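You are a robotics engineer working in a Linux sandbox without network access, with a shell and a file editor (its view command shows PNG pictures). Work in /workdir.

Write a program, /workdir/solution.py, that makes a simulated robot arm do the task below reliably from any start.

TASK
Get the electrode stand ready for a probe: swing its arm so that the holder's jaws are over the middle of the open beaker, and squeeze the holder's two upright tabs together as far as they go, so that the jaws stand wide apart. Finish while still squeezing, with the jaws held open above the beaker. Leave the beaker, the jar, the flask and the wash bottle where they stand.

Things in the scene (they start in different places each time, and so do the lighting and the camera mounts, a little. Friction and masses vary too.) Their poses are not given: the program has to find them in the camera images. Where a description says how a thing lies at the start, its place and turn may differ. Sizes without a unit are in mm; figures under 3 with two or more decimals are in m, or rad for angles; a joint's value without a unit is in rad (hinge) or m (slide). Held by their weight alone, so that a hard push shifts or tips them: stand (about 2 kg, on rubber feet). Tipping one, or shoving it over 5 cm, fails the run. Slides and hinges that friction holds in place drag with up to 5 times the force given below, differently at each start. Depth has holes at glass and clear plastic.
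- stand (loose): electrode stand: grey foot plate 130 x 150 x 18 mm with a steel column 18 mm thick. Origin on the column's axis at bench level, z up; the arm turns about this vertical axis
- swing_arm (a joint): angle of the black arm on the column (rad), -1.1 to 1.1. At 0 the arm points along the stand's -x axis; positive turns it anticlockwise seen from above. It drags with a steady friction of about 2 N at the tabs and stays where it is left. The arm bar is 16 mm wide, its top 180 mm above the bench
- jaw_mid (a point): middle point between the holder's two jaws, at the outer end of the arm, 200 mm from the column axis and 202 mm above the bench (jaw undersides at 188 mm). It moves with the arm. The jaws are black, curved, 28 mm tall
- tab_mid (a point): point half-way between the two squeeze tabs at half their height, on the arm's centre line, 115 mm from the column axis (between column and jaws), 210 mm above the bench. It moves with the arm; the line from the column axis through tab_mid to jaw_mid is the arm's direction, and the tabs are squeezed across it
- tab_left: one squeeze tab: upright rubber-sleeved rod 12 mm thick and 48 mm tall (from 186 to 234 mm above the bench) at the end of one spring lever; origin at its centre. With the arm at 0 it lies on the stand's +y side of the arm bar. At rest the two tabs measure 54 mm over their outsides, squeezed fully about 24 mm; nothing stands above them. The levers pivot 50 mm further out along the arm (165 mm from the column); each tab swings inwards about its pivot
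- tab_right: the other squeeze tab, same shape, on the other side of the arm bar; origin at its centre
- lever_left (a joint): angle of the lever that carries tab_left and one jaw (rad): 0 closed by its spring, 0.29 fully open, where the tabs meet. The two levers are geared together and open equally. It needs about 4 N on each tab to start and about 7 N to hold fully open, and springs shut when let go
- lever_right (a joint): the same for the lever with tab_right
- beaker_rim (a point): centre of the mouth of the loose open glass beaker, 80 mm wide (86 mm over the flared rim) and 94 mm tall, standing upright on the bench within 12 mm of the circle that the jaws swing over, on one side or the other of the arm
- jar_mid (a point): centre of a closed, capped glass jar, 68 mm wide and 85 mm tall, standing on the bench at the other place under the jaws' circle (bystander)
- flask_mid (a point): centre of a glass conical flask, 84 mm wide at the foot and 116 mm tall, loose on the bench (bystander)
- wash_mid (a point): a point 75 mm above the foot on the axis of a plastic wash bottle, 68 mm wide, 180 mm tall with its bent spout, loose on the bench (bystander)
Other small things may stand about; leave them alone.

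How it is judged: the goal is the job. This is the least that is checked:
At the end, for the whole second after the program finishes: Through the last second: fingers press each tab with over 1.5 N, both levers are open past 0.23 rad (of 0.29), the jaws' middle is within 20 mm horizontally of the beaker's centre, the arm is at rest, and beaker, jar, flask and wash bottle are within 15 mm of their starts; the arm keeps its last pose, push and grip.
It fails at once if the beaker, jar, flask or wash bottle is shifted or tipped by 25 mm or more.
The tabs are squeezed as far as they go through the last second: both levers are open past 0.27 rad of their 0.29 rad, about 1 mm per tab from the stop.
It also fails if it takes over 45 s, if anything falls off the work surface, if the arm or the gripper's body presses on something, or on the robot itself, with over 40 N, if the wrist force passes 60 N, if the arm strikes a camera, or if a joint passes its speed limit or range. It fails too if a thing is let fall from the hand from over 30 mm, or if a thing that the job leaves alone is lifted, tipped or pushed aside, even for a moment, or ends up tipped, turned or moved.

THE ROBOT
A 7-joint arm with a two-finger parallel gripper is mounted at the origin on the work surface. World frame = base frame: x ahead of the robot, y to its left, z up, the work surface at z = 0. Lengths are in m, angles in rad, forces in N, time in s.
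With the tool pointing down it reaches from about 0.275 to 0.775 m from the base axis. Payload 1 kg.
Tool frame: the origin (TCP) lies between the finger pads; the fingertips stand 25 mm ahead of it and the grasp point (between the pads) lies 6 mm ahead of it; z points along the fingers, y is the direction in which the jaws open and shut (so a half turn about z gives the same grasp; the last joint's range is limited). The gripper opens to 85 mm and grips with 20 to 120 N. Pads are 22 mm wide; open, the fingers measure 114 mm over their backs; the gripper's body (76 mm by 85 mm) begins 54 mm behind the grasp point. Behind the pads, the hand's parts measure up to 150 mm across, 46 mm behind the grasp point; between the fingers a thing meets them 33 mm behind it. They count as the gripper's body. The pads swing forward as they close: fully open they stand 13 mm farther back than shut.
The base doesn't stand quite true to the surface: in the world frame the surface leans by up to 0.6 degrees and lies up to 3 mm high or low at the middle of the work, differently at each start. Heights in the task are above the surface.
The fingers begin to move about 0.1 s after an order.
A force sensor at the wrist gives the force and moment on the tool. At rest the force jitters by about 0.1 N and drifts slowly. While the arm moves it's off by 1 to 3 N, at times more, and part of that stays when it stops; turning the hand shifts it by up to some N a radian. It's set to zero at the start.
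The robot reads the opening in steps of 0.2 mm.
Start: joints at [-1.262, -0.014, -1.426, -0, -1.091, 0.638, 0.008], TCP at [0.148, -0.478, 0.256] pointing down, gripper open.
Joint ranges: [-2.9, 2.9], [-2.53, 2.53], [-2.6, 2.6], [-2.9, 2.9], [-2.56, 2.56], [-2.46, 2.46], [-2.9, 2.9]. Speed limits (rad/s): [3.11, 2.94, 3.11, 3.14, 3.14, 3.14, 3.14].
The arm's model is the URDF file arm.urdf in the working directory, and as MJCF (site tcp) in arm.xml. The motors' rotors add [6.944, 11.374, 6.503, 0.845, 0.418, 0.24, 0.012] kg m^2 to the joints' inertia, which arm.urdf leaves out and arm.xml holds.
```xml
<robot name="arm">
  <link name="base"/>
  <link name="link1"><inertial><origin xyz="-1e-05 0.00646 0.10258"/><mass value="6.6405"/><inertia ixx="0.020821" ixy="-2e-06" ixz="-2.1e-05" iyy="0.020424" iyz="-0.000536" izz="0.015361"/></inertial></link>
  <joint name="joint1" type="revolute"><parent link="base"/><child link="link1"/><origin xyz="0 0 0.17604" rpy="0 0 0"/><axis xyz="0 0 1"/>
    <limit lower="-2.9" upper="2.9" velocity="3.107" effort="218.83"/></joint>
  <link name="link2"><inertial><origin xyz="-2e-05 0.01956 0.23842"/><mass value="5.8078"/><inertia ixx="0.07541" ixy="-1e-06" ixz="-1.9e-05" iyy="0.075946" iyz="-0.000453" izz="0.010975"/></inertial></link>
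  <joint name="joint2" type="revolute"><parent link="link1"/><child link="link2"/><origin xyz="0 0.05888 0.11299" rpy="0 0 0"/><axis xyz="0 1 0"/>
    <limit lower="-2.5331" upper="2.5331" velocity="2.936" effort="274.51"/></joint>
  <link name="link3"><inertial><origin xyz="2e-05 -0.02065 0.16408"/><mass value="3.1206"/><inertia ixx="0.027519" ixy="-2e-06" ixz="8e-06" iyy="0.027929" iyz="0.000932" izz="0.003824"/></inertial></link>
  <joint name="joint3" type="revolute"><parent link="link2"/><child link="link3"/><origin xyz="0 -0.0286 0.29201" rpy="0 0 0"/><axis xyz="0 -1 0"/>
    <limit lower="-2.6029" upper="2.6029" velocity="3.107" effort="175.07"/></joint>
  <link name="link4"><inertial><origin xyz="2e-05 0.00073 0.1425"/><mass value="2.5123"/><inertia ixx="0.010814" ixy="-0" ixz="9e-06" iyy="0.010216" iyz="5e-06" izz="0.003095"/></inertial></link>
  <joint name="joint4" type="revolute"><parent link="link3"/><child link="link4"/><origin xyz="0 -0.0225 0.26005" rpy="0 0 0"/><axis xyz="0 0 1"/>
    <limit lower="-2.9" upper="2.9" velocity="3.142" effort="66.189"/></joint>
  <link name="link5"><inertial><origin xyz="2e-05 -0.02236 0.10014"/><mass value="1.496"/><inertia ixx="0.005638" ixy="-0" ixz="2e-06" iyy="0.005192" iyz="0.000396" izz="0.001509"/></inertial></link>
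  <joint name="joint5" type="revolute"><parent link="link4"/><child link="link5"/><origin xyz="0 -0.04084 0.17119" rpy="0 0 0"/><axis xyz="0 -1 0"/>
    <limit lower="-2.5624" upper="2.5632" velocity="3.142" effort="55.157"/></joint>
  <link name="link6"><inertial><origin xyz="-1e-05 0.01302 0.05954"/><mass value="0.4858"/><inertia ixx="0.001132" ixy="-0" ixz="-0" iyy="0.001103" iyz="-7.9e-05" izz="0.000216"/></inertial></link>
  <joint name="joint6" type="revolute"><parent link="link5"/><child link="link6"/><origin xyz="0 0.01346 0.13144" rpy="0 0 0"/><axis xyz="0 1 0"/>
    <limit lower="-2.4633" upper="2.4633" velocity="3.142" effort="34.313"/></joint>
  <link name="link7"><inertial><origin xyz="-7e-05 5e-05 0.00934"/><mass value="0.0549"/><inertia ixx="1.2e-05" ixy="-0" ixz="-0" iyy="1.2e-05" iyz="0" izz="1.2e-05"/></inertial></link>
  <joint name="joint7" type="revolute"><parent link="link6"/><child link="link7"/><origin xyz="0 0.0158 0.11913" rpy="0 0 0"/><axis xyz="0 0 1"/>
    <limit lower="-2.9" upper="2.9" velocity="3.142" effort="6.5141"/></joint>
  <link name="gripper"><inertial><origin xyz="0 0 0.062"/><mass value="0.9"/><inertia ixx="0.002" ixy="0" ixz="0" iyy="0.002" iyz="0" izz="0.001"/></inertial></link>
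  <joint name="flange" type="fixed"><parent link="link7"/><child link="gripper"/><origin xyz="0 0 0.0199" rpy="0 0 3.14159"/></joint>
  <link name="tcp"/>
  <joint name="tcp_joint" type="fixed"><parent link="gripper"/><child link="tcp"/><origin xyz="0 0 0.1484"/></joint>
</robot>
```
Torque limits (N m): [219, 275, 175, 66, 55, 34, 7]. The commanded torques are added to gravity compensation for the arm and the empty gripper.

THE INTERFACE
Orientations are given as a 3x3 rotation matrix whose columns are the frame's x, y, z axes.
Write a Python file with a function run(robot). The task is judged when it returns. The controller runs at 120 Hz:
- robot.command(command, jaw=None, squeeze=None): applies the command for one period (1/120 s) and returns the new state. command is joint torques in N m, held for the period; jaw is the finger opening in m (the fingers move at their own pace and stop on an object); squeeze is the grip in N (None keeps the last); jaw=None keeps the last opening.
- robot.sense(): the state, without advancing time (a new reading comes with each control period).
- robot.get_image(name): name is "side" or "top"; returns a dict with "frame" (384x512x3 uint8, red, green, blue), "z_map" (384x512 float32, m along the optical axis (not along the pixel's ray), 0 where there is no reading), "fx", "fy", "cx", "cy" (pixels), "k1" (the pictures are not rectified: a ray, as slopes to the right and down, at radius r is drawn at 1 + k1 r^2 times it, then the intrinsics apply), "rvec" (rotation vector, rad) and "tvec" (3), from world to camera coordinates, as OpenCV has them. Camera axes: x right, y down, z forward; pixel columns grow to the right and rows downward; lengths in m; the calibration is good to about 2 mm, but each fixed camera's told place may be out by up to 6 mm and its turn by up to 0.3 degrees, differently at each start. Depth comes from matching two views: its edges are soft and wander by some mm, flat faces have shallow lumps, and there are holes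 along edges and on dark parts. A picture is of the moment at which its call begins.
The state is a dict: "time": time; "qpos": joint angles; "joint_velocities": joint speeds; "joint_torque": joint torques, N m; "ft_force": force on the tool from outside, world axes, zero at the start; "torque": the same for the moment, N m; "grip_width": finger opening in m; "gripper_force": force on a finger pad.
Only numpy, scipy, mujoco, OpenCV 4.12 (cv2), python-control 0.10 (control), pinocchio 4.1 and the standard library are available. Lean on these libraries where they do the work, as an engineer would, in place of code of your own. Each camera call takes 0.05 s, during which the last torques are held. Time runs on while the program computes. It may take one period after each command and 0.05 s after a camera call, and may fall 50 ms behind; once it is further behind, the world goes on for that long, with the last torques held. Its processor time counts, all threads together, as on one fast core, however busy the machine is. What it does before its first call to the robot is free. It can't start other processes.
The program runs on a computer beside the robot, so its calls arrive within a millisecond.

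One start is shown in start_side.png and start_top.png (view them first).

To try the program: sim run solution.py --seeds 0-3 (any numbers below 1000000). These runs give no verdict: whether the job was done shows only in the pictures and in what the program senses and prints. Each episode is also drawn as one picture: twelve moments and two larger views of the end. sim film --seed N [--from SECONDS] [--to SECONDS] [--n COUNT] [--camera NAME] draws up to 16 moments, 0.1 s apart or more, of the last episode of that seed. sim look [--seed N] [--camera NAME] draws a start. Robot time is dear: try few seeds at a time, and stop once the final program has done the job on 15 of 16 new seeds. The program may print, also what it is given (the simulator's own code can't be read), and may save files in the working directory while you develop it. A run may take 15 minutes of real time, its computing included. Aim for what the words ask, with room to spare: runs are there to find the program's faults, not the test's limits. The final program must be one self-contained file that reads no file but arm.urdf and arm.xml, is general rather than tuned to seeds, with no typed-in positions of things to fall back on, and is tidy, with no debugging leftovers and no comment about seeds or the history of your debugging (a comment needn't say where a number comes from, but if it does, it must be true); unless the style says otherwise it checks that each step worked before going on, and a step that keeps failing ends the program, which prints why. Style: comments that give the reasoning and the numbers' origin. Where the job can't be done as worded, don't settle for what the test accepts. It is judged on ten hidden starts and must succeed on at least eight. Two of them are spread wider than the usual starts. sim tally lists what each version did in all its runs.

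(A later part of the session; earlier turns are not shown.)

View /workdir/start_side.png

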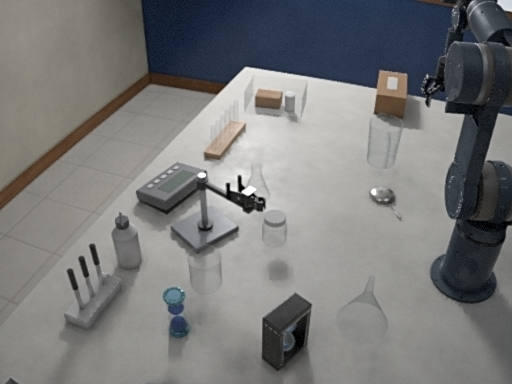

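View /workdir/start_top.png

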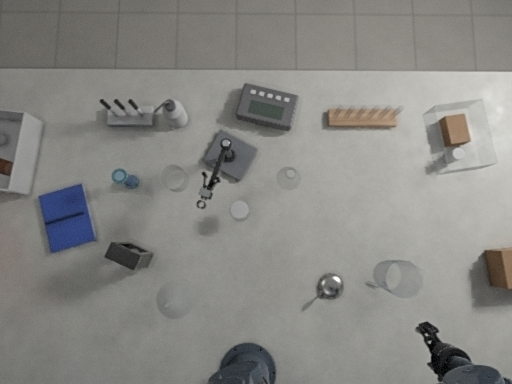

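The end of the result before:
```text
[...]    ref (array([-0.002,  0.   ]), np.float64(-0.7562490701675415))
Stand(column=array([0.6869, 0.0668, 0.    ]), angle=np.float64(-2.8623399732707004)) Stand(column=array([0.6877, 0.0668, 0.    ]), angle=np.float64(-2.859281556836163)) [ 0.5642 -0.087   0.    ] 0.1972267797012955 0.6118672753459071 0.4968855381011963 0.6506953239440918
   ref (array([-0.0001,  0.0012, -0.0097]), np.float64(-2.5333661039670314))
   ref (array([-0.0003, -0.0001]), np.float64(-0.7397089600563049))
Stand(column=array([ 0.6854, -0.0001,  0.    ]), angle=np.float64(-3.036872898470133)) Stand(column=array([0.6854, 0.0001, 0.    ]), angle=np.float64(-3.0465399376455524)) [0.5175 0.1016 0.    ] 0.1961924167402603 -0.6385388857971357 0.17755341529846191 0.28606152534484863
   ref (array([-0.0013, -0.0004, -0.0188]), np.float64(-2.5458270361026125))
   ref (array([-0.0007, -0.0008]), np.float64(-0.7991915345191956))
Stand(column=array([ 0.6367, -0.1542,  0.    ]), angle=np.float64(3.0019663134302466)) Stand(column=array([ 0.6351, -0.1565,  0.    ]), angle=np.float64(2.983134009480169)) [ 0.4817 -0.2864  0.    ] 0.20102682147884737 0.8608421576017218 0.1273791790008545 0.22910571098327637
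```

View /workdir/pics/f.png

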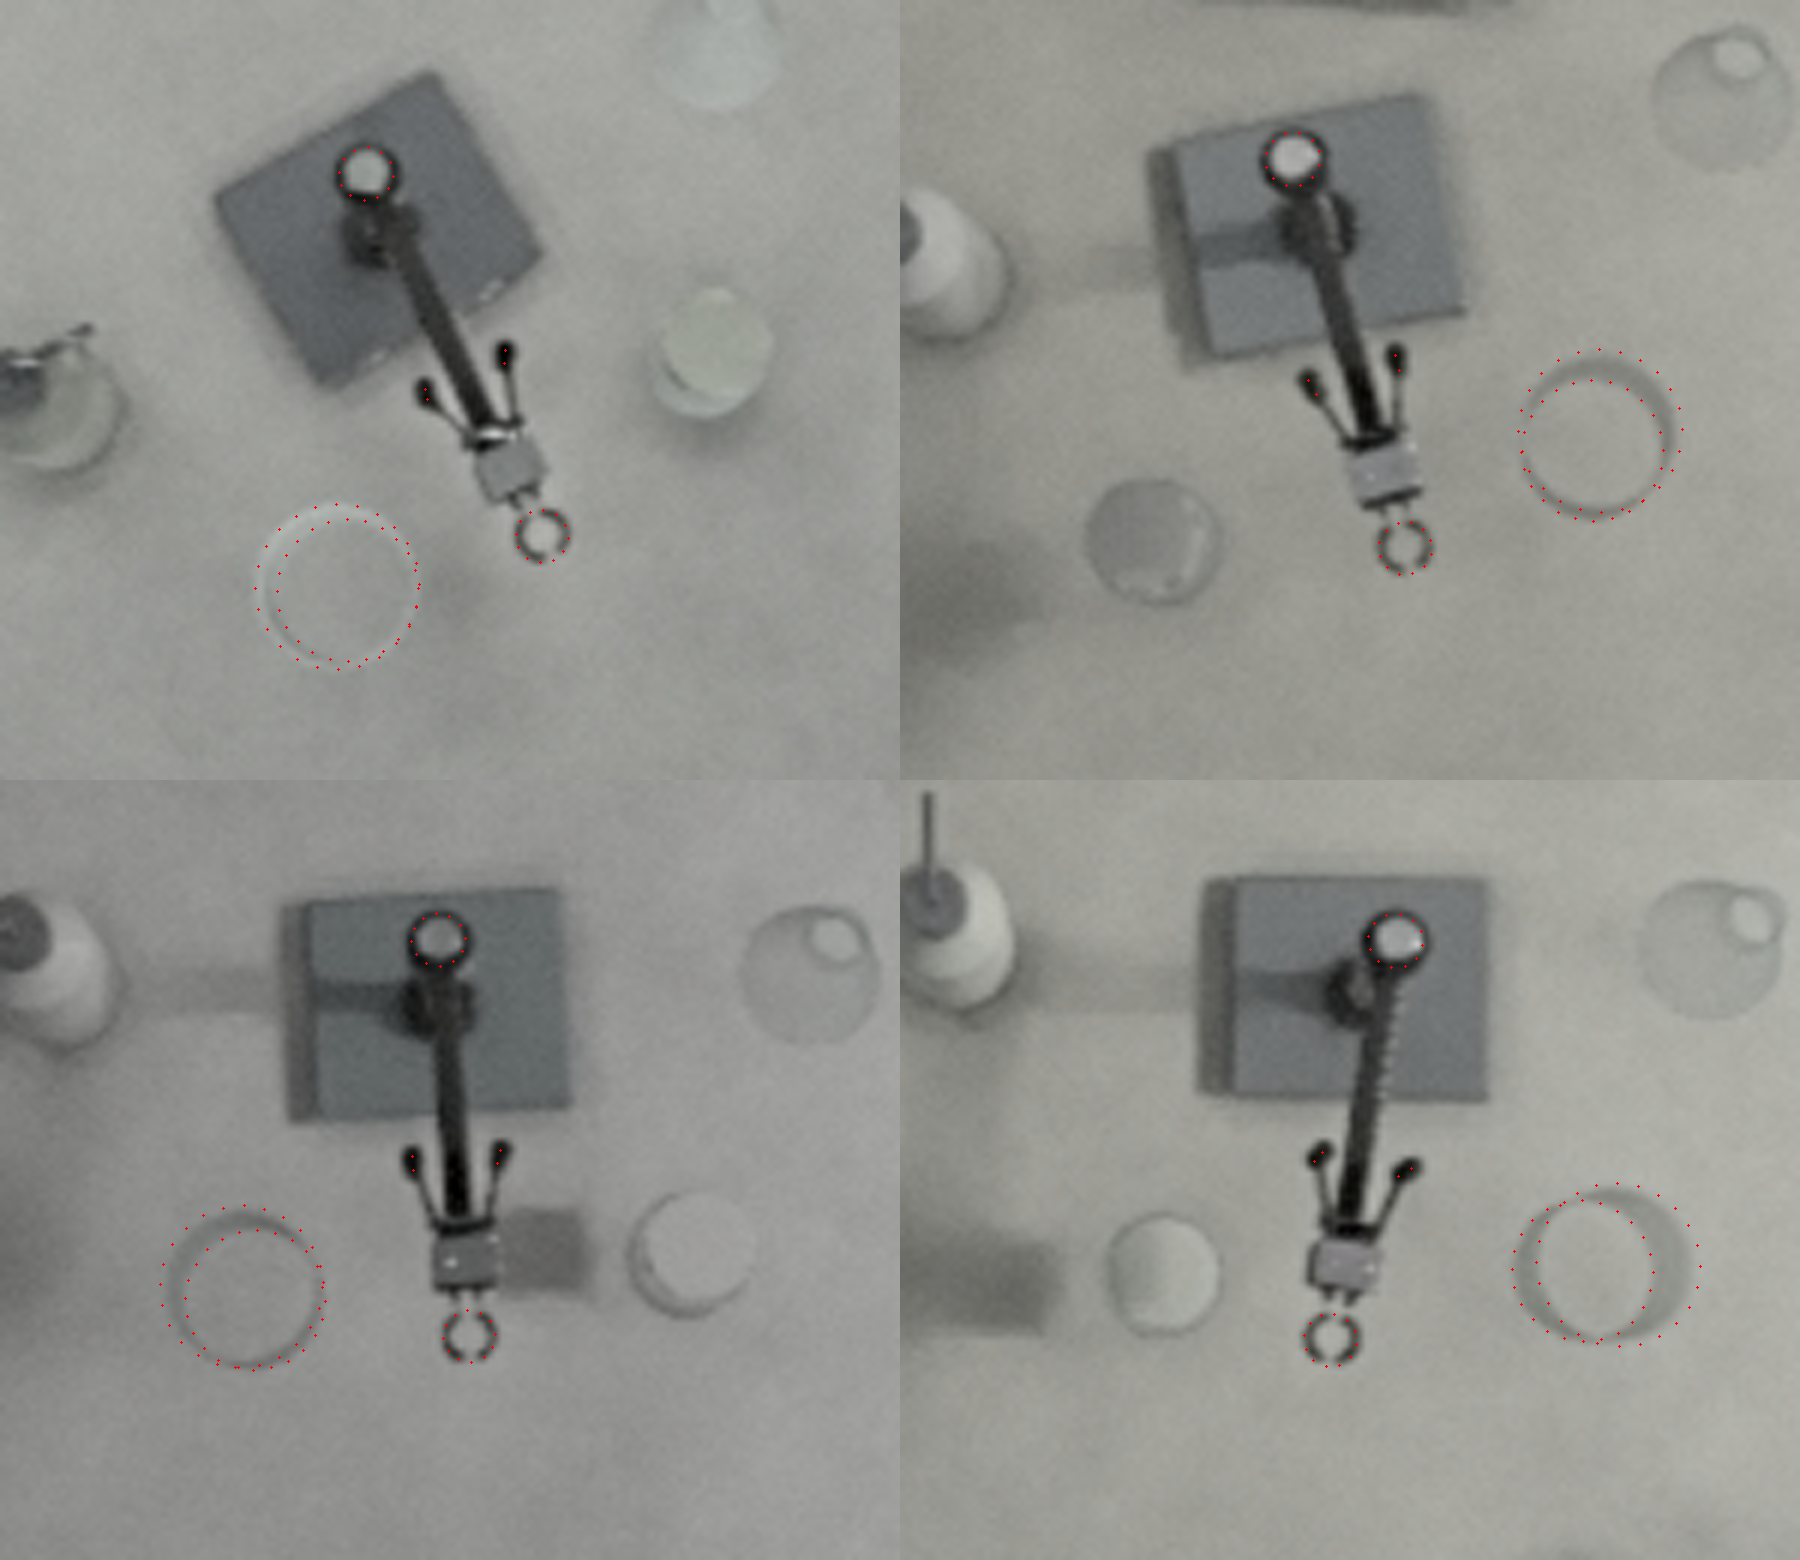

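```bash
cd /workdir; cat > p_arm.py <<'E'
# -------------------------------------------------------------------- motion

DT = 1 / 120
ROTOR_INERTIA = np.array([6.944, 11.374, 6.503, 0.845, 0.418, 0.24, 0.012])
# The servo's 25 rad/s is well inside what a 120 Hz loop allows. The last joint
# is so light that it gets gains as if it were heavier, to overcome friction.
BANDWIDTH = 25.0
EXTRA_INERTIA = np.diag([0, 0, 0, 0, 0, 0, 0.008])
INTEGRAL_RATE = 4.0
JOINT_MARGIN, SPEED_SHARE = 0.05, 0.8    # stop short of the range and speed limits
FORCE_LIMIT = 35.0                       # well short of the 60 N allowed at the wrist


def smoothstep(s):
    """Minimum-jerk progress; its top speed is 1.875 times the mean."""
    return s ** 3 * (10 - 15 * s + 6 * s * s)


def hand_pose(position, yaw, tilt=0.0):
    """Fingers down, closing across the direction yaw, tips tilted towards it."""
    return pin.SE3(pin.rpy.rpyToMatrix(0, np.pi - tilt, float(yaw)), np.asarray(position, float))


class Arm:
    """Computed-torque servo that follows tool poses and watches the wrist force."""

    def __init__(self, robot):
        self.model = pin.buildModelFromUrdf("arm.urdf")
        self.model.armature[:] = ROTOR_INERTIA
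        self.model.gravity.setZero()     # the robot compensates gravity itself
        self.data = self.model.createData()
        self.tcp = self.model.getFrameId("tcp")
        self.robot = robot
        self.state = robot.sense()
        self.posture = np.array(self.state["qpos"])
        self.q_ref, self.v_ref = self.posture.copy(), np.zeros(7)
        self.integral = np.zeros(7)
        self.target = self.pose()
        self.force, self.force_zero = np.zeros(3), np.zeros(3)
        self.jaw = self.squeeze = None

    @property
    def width(self):
        return self.state["grip_width"]

    def pose(self, q=None):
        q = np.asarray(self.state["qpos"]) if q is None else q
        pin.framesForwardKinematics(self.model, self.data, q)
        return self.data.oMf[self.tcp].copy()

    def _solve(self, target):
        """One Newton step to target; the spare freedom drifts to the start posture."""
        jacobian = pin.computeFrameJacobian(self.model, self.data, self.q_ref, self.tcp, pin.LOCAL)
        error = pin.log6(self.pose(self.q_ref).actInv(target)).vector
        drift = DT * (self.posture - self.q_ref) * [0, 1, 1, 1, 1, 1, 0]
        q = self.q_ref + drift + np.linalg.pinv(jacobian) @ (error - jacobian @ drift)
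        if np.any(np.abs(q) > self.model.upperPositionLimit - JOINT_MARGIN):
            raise StepFailed("the move would take a joint out of its range")
        if np.any(np.abs(q - self.q_ref) > SPEED_SHARE * self.model.velocityLimit * DT):
            raise StepFailed("the move would be too fast for a joint")
        return q

    def step(self, target):
        """Servo towards target for one period."""
        q_next = self._solve(target)
        v_next = (q_next - self.q_ref) / DT
        q, v = np.asarray(self.state["qpos"]), np.asarray(self.state["joint_velocities"])
        error = self.q_ref - q
        self.integral += INTEGRAL_RATE * DT * error
        feedback = BANDWIDTH ** 2 * (error + self.integral) + 1.6 * BANDWIDTH * (self.v_ref - v)
        acceleration = (v_next - self.v_ref) / DT + feedback
        torque = pin.rnea(self.model, self.data, q, v, acceleration) + EXTRA_INERTIA @ feedback
        torque = np.clip(torque, -self.model.effortLimit, self.model.effortLimit)
        self.state = self.robot.command(torque, jaw=self.jaw, squeeze=self.squeeze)
        self.q_ref, self.v_ref, self.target = q_next, v_next, target
        self.force += 0.25 * (self.state["ft_force"] - self.force_zero - self.force)
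        if np.linalg.norm(self.force) > FORCE_LIMIT:
            raise StepFailed(f"the wrist force rose to {np.linalg.norm(self.force):.0f} N")

    def hold(self, seconds):
        for _ in range(round(seconds / DT)):
            self.step(self.target)

    def move(self, goal, speed=0.5, stop_force=np.inf):
        """Move in a straight line at up to speed. False if a touch stopped the move."""
        start = self.target
        shift = goal.translation - start.translation
        turn = pin.log3(start.rotation.T @ goal.rotation)
        seconds = max(1.875 * np.linalg.norm(shift) / speed, 1.875 * np.linalg.norm(turn) / 1.3, 0.6)
        for s in smoothstep(np.linspace(0, 1, round(seconds / DT))):
            self.step(pin.SE3(start.rotation @ pin.exp3(s * turn), start.translation + s * shift))
            if np.linalg.norm(self.force) > stop_force:
                self.hold(0.1)
                return False
        return True

    def tare(self):
        """Zero the force at rest, as moving and turning the hand shift its reading."""
        self.hold(0.25)
        self.force_zero = self.force_zero + self.force
        self.force = np.zeros(3)

    def look(self, levelled_like=None):
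        """The top camera's view, taken at rest with an empty hand."""
        self.hold(0.3)
        # The last torque is held through camera calls and computing; with zero
        # the arm just floats on its gravity compensation.
        self.robot.command(np.zeros(7))
        shots = [self.robot.get_image("top") for _ in range(3)]
        self.state = self.robot.sense()
        return View(shots, levelled_like)


E
cat > fake.py <<'E'
import mujoco,numpy as np
class Fake:
    def __init__(s):
        s.m=mujoco.MjModel.from_xml_path('arm.xml');s.m.opt.gravity[:]=0;s.m.opt.timestep=1/960;s.d=mujoco.MjData(s.m)
        s.m.dof_frictionloss[:]=[2,2,2,.6,.5,.4,.1]
        s.d.qpos[:]=[-1.262,-0.014,-1.426,0,-1.091,0.638,0.008];s.Q=[];s.V=[]
    def sense(s): return dict(time=s.d.time,qpos=s.d.qpos.copy(),joint_velocities=s.d.qvel.copy(),ft_force=np.zeros(3),grip_width=.085)
    def command(s,t,jaw=None,squeeze=None):
        s.d.qfrc_applied[:]=t;mujoco.mj_step(s.m,s.d,8);s.Q.append(s.d.qpos.copy());s.V.append(s.d.qvel.copy());return s.sense()
E
cat > ta.py <<'E'
exec(open('p_head.py').read()+open('p_arm.py').read())
from fake import Fake
np.set_printoptions(precision=3,suppress=True)
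r=Fake();a=Arm(r);print(a.target, hand_pose([0,0,0],-1.27).rotation)
print(np.diag(pin.crba(a.model,a.data,a.q_ref)), pin.rnea(a.model,a.data,a.q_ref,np.zeros(7),np.eye(7)[6]))
for g in [hand_pose([.2,-.48,.33],-1.2),hand_pose([.55,-.15,.3],-.27,.9),hand_pose([.55,0,.29],.5),hand_pose([.65,0.2,.23],1.3),hand_pose([.45,-0.2,.23],-1.3)]:
    a.move(g);a.hold(.2);print(r.d.time,a.q_ref,1e3*(a.pose().translation-g.translation),np.abs(r.V).max(0))
E
python ta.py
```

```text
  R =
    0.296283      -0.9551  0.000180115
     -0.9551    -0.296283 -0.000564621
 0.000592635 -4.73961e-06           -1
  p =   0.14841 -0.477737  0.256235
 [[-0.296  0.955  0.   ]
 [ 0.955  0.296 -0.   ]
 [-0.     0.    -1.   ]]
[ 8.227 13.772  7.817  0.982  0.551  0.282  0.013] [-0.001  0.     0.    -0.     0.    -0.     0.013]
Traceback (most recent call last):
  File "/workdir/ta.py", line 7, in <module>
    a.move(g);a.hold(.2);print(r.d.time,a.q_ref,1e3*(a.pose().translation-g.translation),np.abs(r.V).max(0))
    ~~~~~~^^^
  File "<string>", line 152, in move
  File "<string>", line 126, in step
  File "<string>", line 119, in _solve
StepFailed: the move would take a joint out of its range
```

```bash
cd /workdir; sed -i 's/rpyToMatrix(0, np.pi - tilt, float(yaw))/rpyToMatrix(np.pi, -tilt, float(yaw))/' p_arm.py; python ta.py
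cat > p_task.py <<'E'
# ---------------------------------------------------------------------- task

TRAVEL_HEIGHT = 0.300     # TCP height that keeps the fingertips 40 mm over the tabs
GRIP_HEIGHT = 0.228       # TCP height that puts 30 mm of pad on the tabs, 23 mm over the bar
GRIP_FORCE = 50.0         # 7 N opens the holder; the rest keeps the stand upright in the hand
SQUEEZED = (0.021, 0.0256)  # opening on fully squeezed tabs: about 24 mm, under 1 mm off per tab
SWING_SPEED = 0.5         # rad/s at most, which is under 60 mm/s at the tabs
YIELD_RATE = 0.0015       # m/s per N that the hand gives way to the stand
FORCE_NOISE = 1.5         # the wrist reading is off by 1 to 3 N while the arm moves
SIGHT_TILT = 0.9


def pad_setback(width):
    """How far the pads stand behind their shut place: 13 mm when open, on an arc."""
    return 0.013 * (width / JAW_OPEN) ** 2


class Grip:
    """The hand on the tabs, in polar coordinates about the stand's column.

    A 2 kg stand tips at about 6 N on the tabs (20 N x 65 mm / 210 mm), so the
    hand gives way to forces in the directions in which the arm cannot move.
    """

    def __init__(self, arm, column, angle):
        self.arm, self.column, self.angle = arm, column, angle
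        self.radius, self.height = TAB_RADIUS, GRIP_HEIGHT
        self.width = JAW_OPEN
        # Of the two equal grasps, take the one nearer the last joint's mid-range.
        self.half_turn = np.pi * (heading(angle) @ column < 0)

    def pose(self, height):
        position = self.column + self.radius * heading(self.angle) + height * UP
        return hand_pose(position, self.angle + self.half_turn)

    def _comply(self, sideways=False):
        """Run one period, giving way radially, vertically and, if asked, sideways."""
        axes = np.array([heading(self.angle), heading(self.angle + np.pi / 2), UP])
        force = axes @ self.arm.force
        give = YIELD_RATE * DT * (force - np.clip(force, -FORCE_NOISE, FORCE_NOISE))
        self.radius += give[0]
        self.angle += sideways * give[1] / self.radius
        self.height += give[2]
        if max(abs(self.radius - TAB_RADIUS), abs(self.height - GRIP_HEIGHT)) > 0.015:
            raise StepFailed("the tabs do not move on the expected circle")
        # Keep the pads at one height, so that they do not drag the tabs down or up.
        self.width += 0.15 * (self.arm.width - self.width)
        self.arm.step(self.pose(self.height - pad_setback(min(self.width, 2 * TAB_OFFSET + 0.012))))

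    def _ramp_jaw(self, end, seconds):
        for self.arm.jaw in np.linspace(self.arm.width, end, round(seconds / DT)):
            self._comply(sideways=True)

    def is_squeezed(self):
        return SQUEEZED[0] < self.arm.width < SQUEEZED[1] and self.arm.state["gripper_force"] > 10

    def take(self):
        """Come down astride the tabs and squeeze them to their stop."""
        arm = self.arm
        arm.jaw, arm.squeeze = JAW_OPEN, GRIP_FORCE
        arm.move(self.pose(TRAVEL_HEIGHT))
        arm.tare()
        if not arm.move(self.pose(self.height - pad_setback(2 * TAB_OFFSET + 0.012)), speed=0.12, stop_force=6.0):
            raise StepFailed("the fingers touched something on the way down to the tabs")
        arm.tare()
        self._ramp_jaw(0.062, 0.25)
        self._ramp_jaw(0.018, 1.1)
        arm.jaw = 0.0
        self.settle(0.4)

    def swing(self, angle):
        start, turn = self.angle, wrap(angle - self.angle)
        seconds = max(1.875 * abs(turn) / SWING_SPEED, 0.6)
        for s in smoothstep(np.linspace(0, 1, round(seconds / DT))):
            self.angle = start + s * turn
            self._comply()

    def settle(self, seconds):
        for _ in range(round(seconds / DT)):
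            self._comply()

    def release(self):
        """Open slowly, so that the spring does not kick the arm, and rise."""
        self._ramp_jaw(0.062, 0.9)
        self._ramp_jaw(JAW_OPEN, 0.25)
        self.arm.hold(0.15)
        self.arm.move(self.pose(TRAVEL_HEIGHT), speed=0.2)


E
cat > p_exp.py <<'E'
import pickle,time
class Spy:
    def __init__(s,r): s.r=r;s.log=[];s.im=[]
    def sense(s): return s.r.sense()
    def command(s,*a,**k):
        st=s.r.command(*a,**k);s.log.append(st);return st
    def get_image(s,n):
        i=s.r.get_image(n);s.im.append((n,s.r.sense(),i));return i
def run(robot):
    np.set_printoptions(precision=4,suppress=True)
    robot=Spy(robot);arm=Arm(robot)
    def say(*a): print('%.2f'%arm.state['time'],*a,'F',arm.force,'w',arm.width,arm.state['gripper_force'],'err',1e3*(arm.pose().translation-arm.target.translation))
    try:
        v=arm.look();s=find_stand(v);b=find_beaker(v,s);say(s,b)
        arm.jaw=0
        p=arm.target.translation.copy();p[2]=.3
        arm.move(pin.SE3(arm.target.rotation,p))
        t=s.at(.115);y=bearing(t)-.3
        arm.move(hand_pose(.55*heading(y)+.3*UP,y,.9));arm.look(v);say('sight')
        arm.jaw=.05;arm.hold(.5);arm.look(v)
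        g=Grip(arm,s.column,s.angle);g.take();say('took',g.angle-s.angle,g.radius,g.height)
        g.swing(bearing(b-s.column));say('swung',g.radius,g.height);g.settle(.4);say()
        robot.get_image('side')
        g.release();say(g.angle,g.radius,g.height)
        y=min(bearing(s.column),bearing(b))-.45
        arm.move(hand_pose(.5*heading(y)+.3*UP,y))
        v2=arm.look(v);s2=find_stand(v2);say(s2,find_beaker(v2,s2),s2.at(.2)-b)
    finally:
        pickle.dump((robot.log,robot.im),open('data/e%d.pkl'%time.time_ns(),'wb'))
E
cat p_head.py p_vis.py p_arm.py p_task.py p_exp.py > exp.py; sim run exp.py --seeds 0-1
```

```text
  R =
    0.296283      -0.9551  0.000180115
     -0.9551    -0.296283 -0.000564621
 0.000592635 -4.73961e-06           -1
  p =   0.14841 -0.477737  0.256235
 [[ 0.296 -0.955 -0.   ]
 [-0.955 -0.296 -0.   ]
 [ 0.     0.    -1.   ]]
[ 8.227 13.772  7.817  0.982  0.551  0.282  0.013] [-0.001  0.     0.    -0.     0.    -0.     0.013]
0.8000000000000135 [-1.169  0.052 -1.215 -0.    -1.084  0.791  0.031] [ 0.07   0.044 -0.022] [0.301 0.221 0.682 0.    0.037 0.49  0.09 ]
2.8333333333332527 [-0.244 -0.643 -2.098 -0.029 -0.915 -0.128  0.036] [ 0.206 -0.153  0.174] [1.087 0.972 0.989 0.312 0.368 0.943 0.158]
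4.716666666666479 [ 0.007  0.132 -1.219 -0.    -1.029  0.762 -0.493] [-0.151 -0.052  0.013] [1.087 0.972 1.001 0.312 0.368 0.989 0.588]
6.066666666666403 [ 0.304  0.54  -0.891 -0.    -0.812  0.898 -0.996] [ 0.057 -0.065  0.103] [1.087 0.972 1.001 0.312 0.368 0.989 0.837]
10.016666666667897 [-0.411 -0.032 -1.497 -0.    -1.088  0.589  0.889] [-0.004 -0.02  -0.039] [1.087 0.972 1.001 0.312 0.368 0.989 0.948]
seed 0: ran (18.36 s, 0.3 s of it while the program computed)
  peaks (forces smoothed over 0.04 s; joint_speed as a share of its limit): {'wrist_N': 7.63, 'joint_speed': 0.42}
  printed:
    0.46 Stand(column=array([0.6878, 0.0668, 0.    ]), angle=np.float64(-2.859832981986907)) [ 0.5642 -0.0869  0.    ] F [-0.0042 -0.0382 -0.0123] w 0.08544 0.0 err [-0.0012  0.002  -0.0012]
    3.63 sight F [-0.6266 -0.4344 -0.7155] w 0.0 0.0 err [ 0.2993 -0.0778  0.2253]
    9.53 took 0.003319318749421374 0.11261941517682912 0.2275113438104579 F [ 4.0261  2.0849 -1.9469] w 0.019392 48.81234347820282 err [ 0.6872  0.0881 -0.0724]
    11.82 swung 0.11122937252329831 0.22728733336006493 F [-3.7843  1.0911 -1.518 ] w 0.019392 48.85016620159149 err [0.2757 0.1436 0.0437]
    12.22 F [-3.5718  1.1725 -1.6969] w 0.019392 48.8440203666687 err [0.2635 0.1453 0.1418]
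    14.30 -2.2447447969055188 0.11371866239931902 0.22742300698395518 F [-0.2667 -0.636   0.1304] w 0.085056 0.0 err [-0.1928  0.1901  1.2209]
    16.93 Stand(column=array([0.6898, 0.065 , 0.    ]), angle=np.float64(-2.2561471783271654)) [ 0.5631 -0.0863  0.    ] [-0.001  -0.0029  0.    ] F [ 0.212  0.641 -0.051] w 0.085056 0.0 err [-0.1386 -0.0902 -0.0688]
seed 1: ran (17.22 s, 0.57 s of it while the program computed)
  peaks (forces smoothed over 0.04 s; joint_speed as a share of its limit): {'wrist_N': 6.0, 'joint_speed': 0.36}
  printed:
    0.46 Stand(column=array([0.6326, 0.034 , 0.    ]), angle=np.float64(-2.713886070944712)) [0.4315 0.056  0.    ] F [-0.0092 -0.0192 -0.0457] w 0.08544 0.0 err [ 0.0012  0.0003 -0.0005]
    3.52 sight F [-0.4228  0.7967  0.3144] w 0.0 0.0 err [ 0.2542 -0.0845  0.3392]
    9.84 took 0.010945265105497981 0.11255257846768744 0.2278178215388006 F [ 4.4594 -0.0449 -0.6632] w 0.019200000000000002 49.13149952888489 err [ 0.5761 -0.9226  0.1615]
    11.89 swung 0.10818388959016956 0.22849382662588796 F [ 0.3724 -0.2022  0.5741] w 0.019200000000000002 49.54747259616852 err [-0.5195 -0.0259 -0.3952]
    12.29 F [ 0.5721 -0.1738 -2.0998] w 0.019200000000000002 49.40845191478729 err [-0.4769 -0.0209 -0.0396]
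    14.36 -3.250999325727678 0.10894123270177795 0.22872557546146352 F [-0.1757 -0.3302 -0.1048] w 0.085056 0.0 err [0.1844 0.4803 0.8009]
    15.74 Stand(column=array([0.6295, 0.0333, 0.    ]), angle=np.float64(2.946329054480704)) [0.431  0.0553 0.    ] [0.0018 0.0161 0.    ] F [-0.0072 -0.4674 -0.4757] w 0.085056 0.0 err [ 0.149  -0.1636 -0.1563]
seed 0 drawn, picture: /workdir/pics/film_6_0.png
seed 1 drawn, picture: /workdir/pics/film_6_1.png
2 run
```

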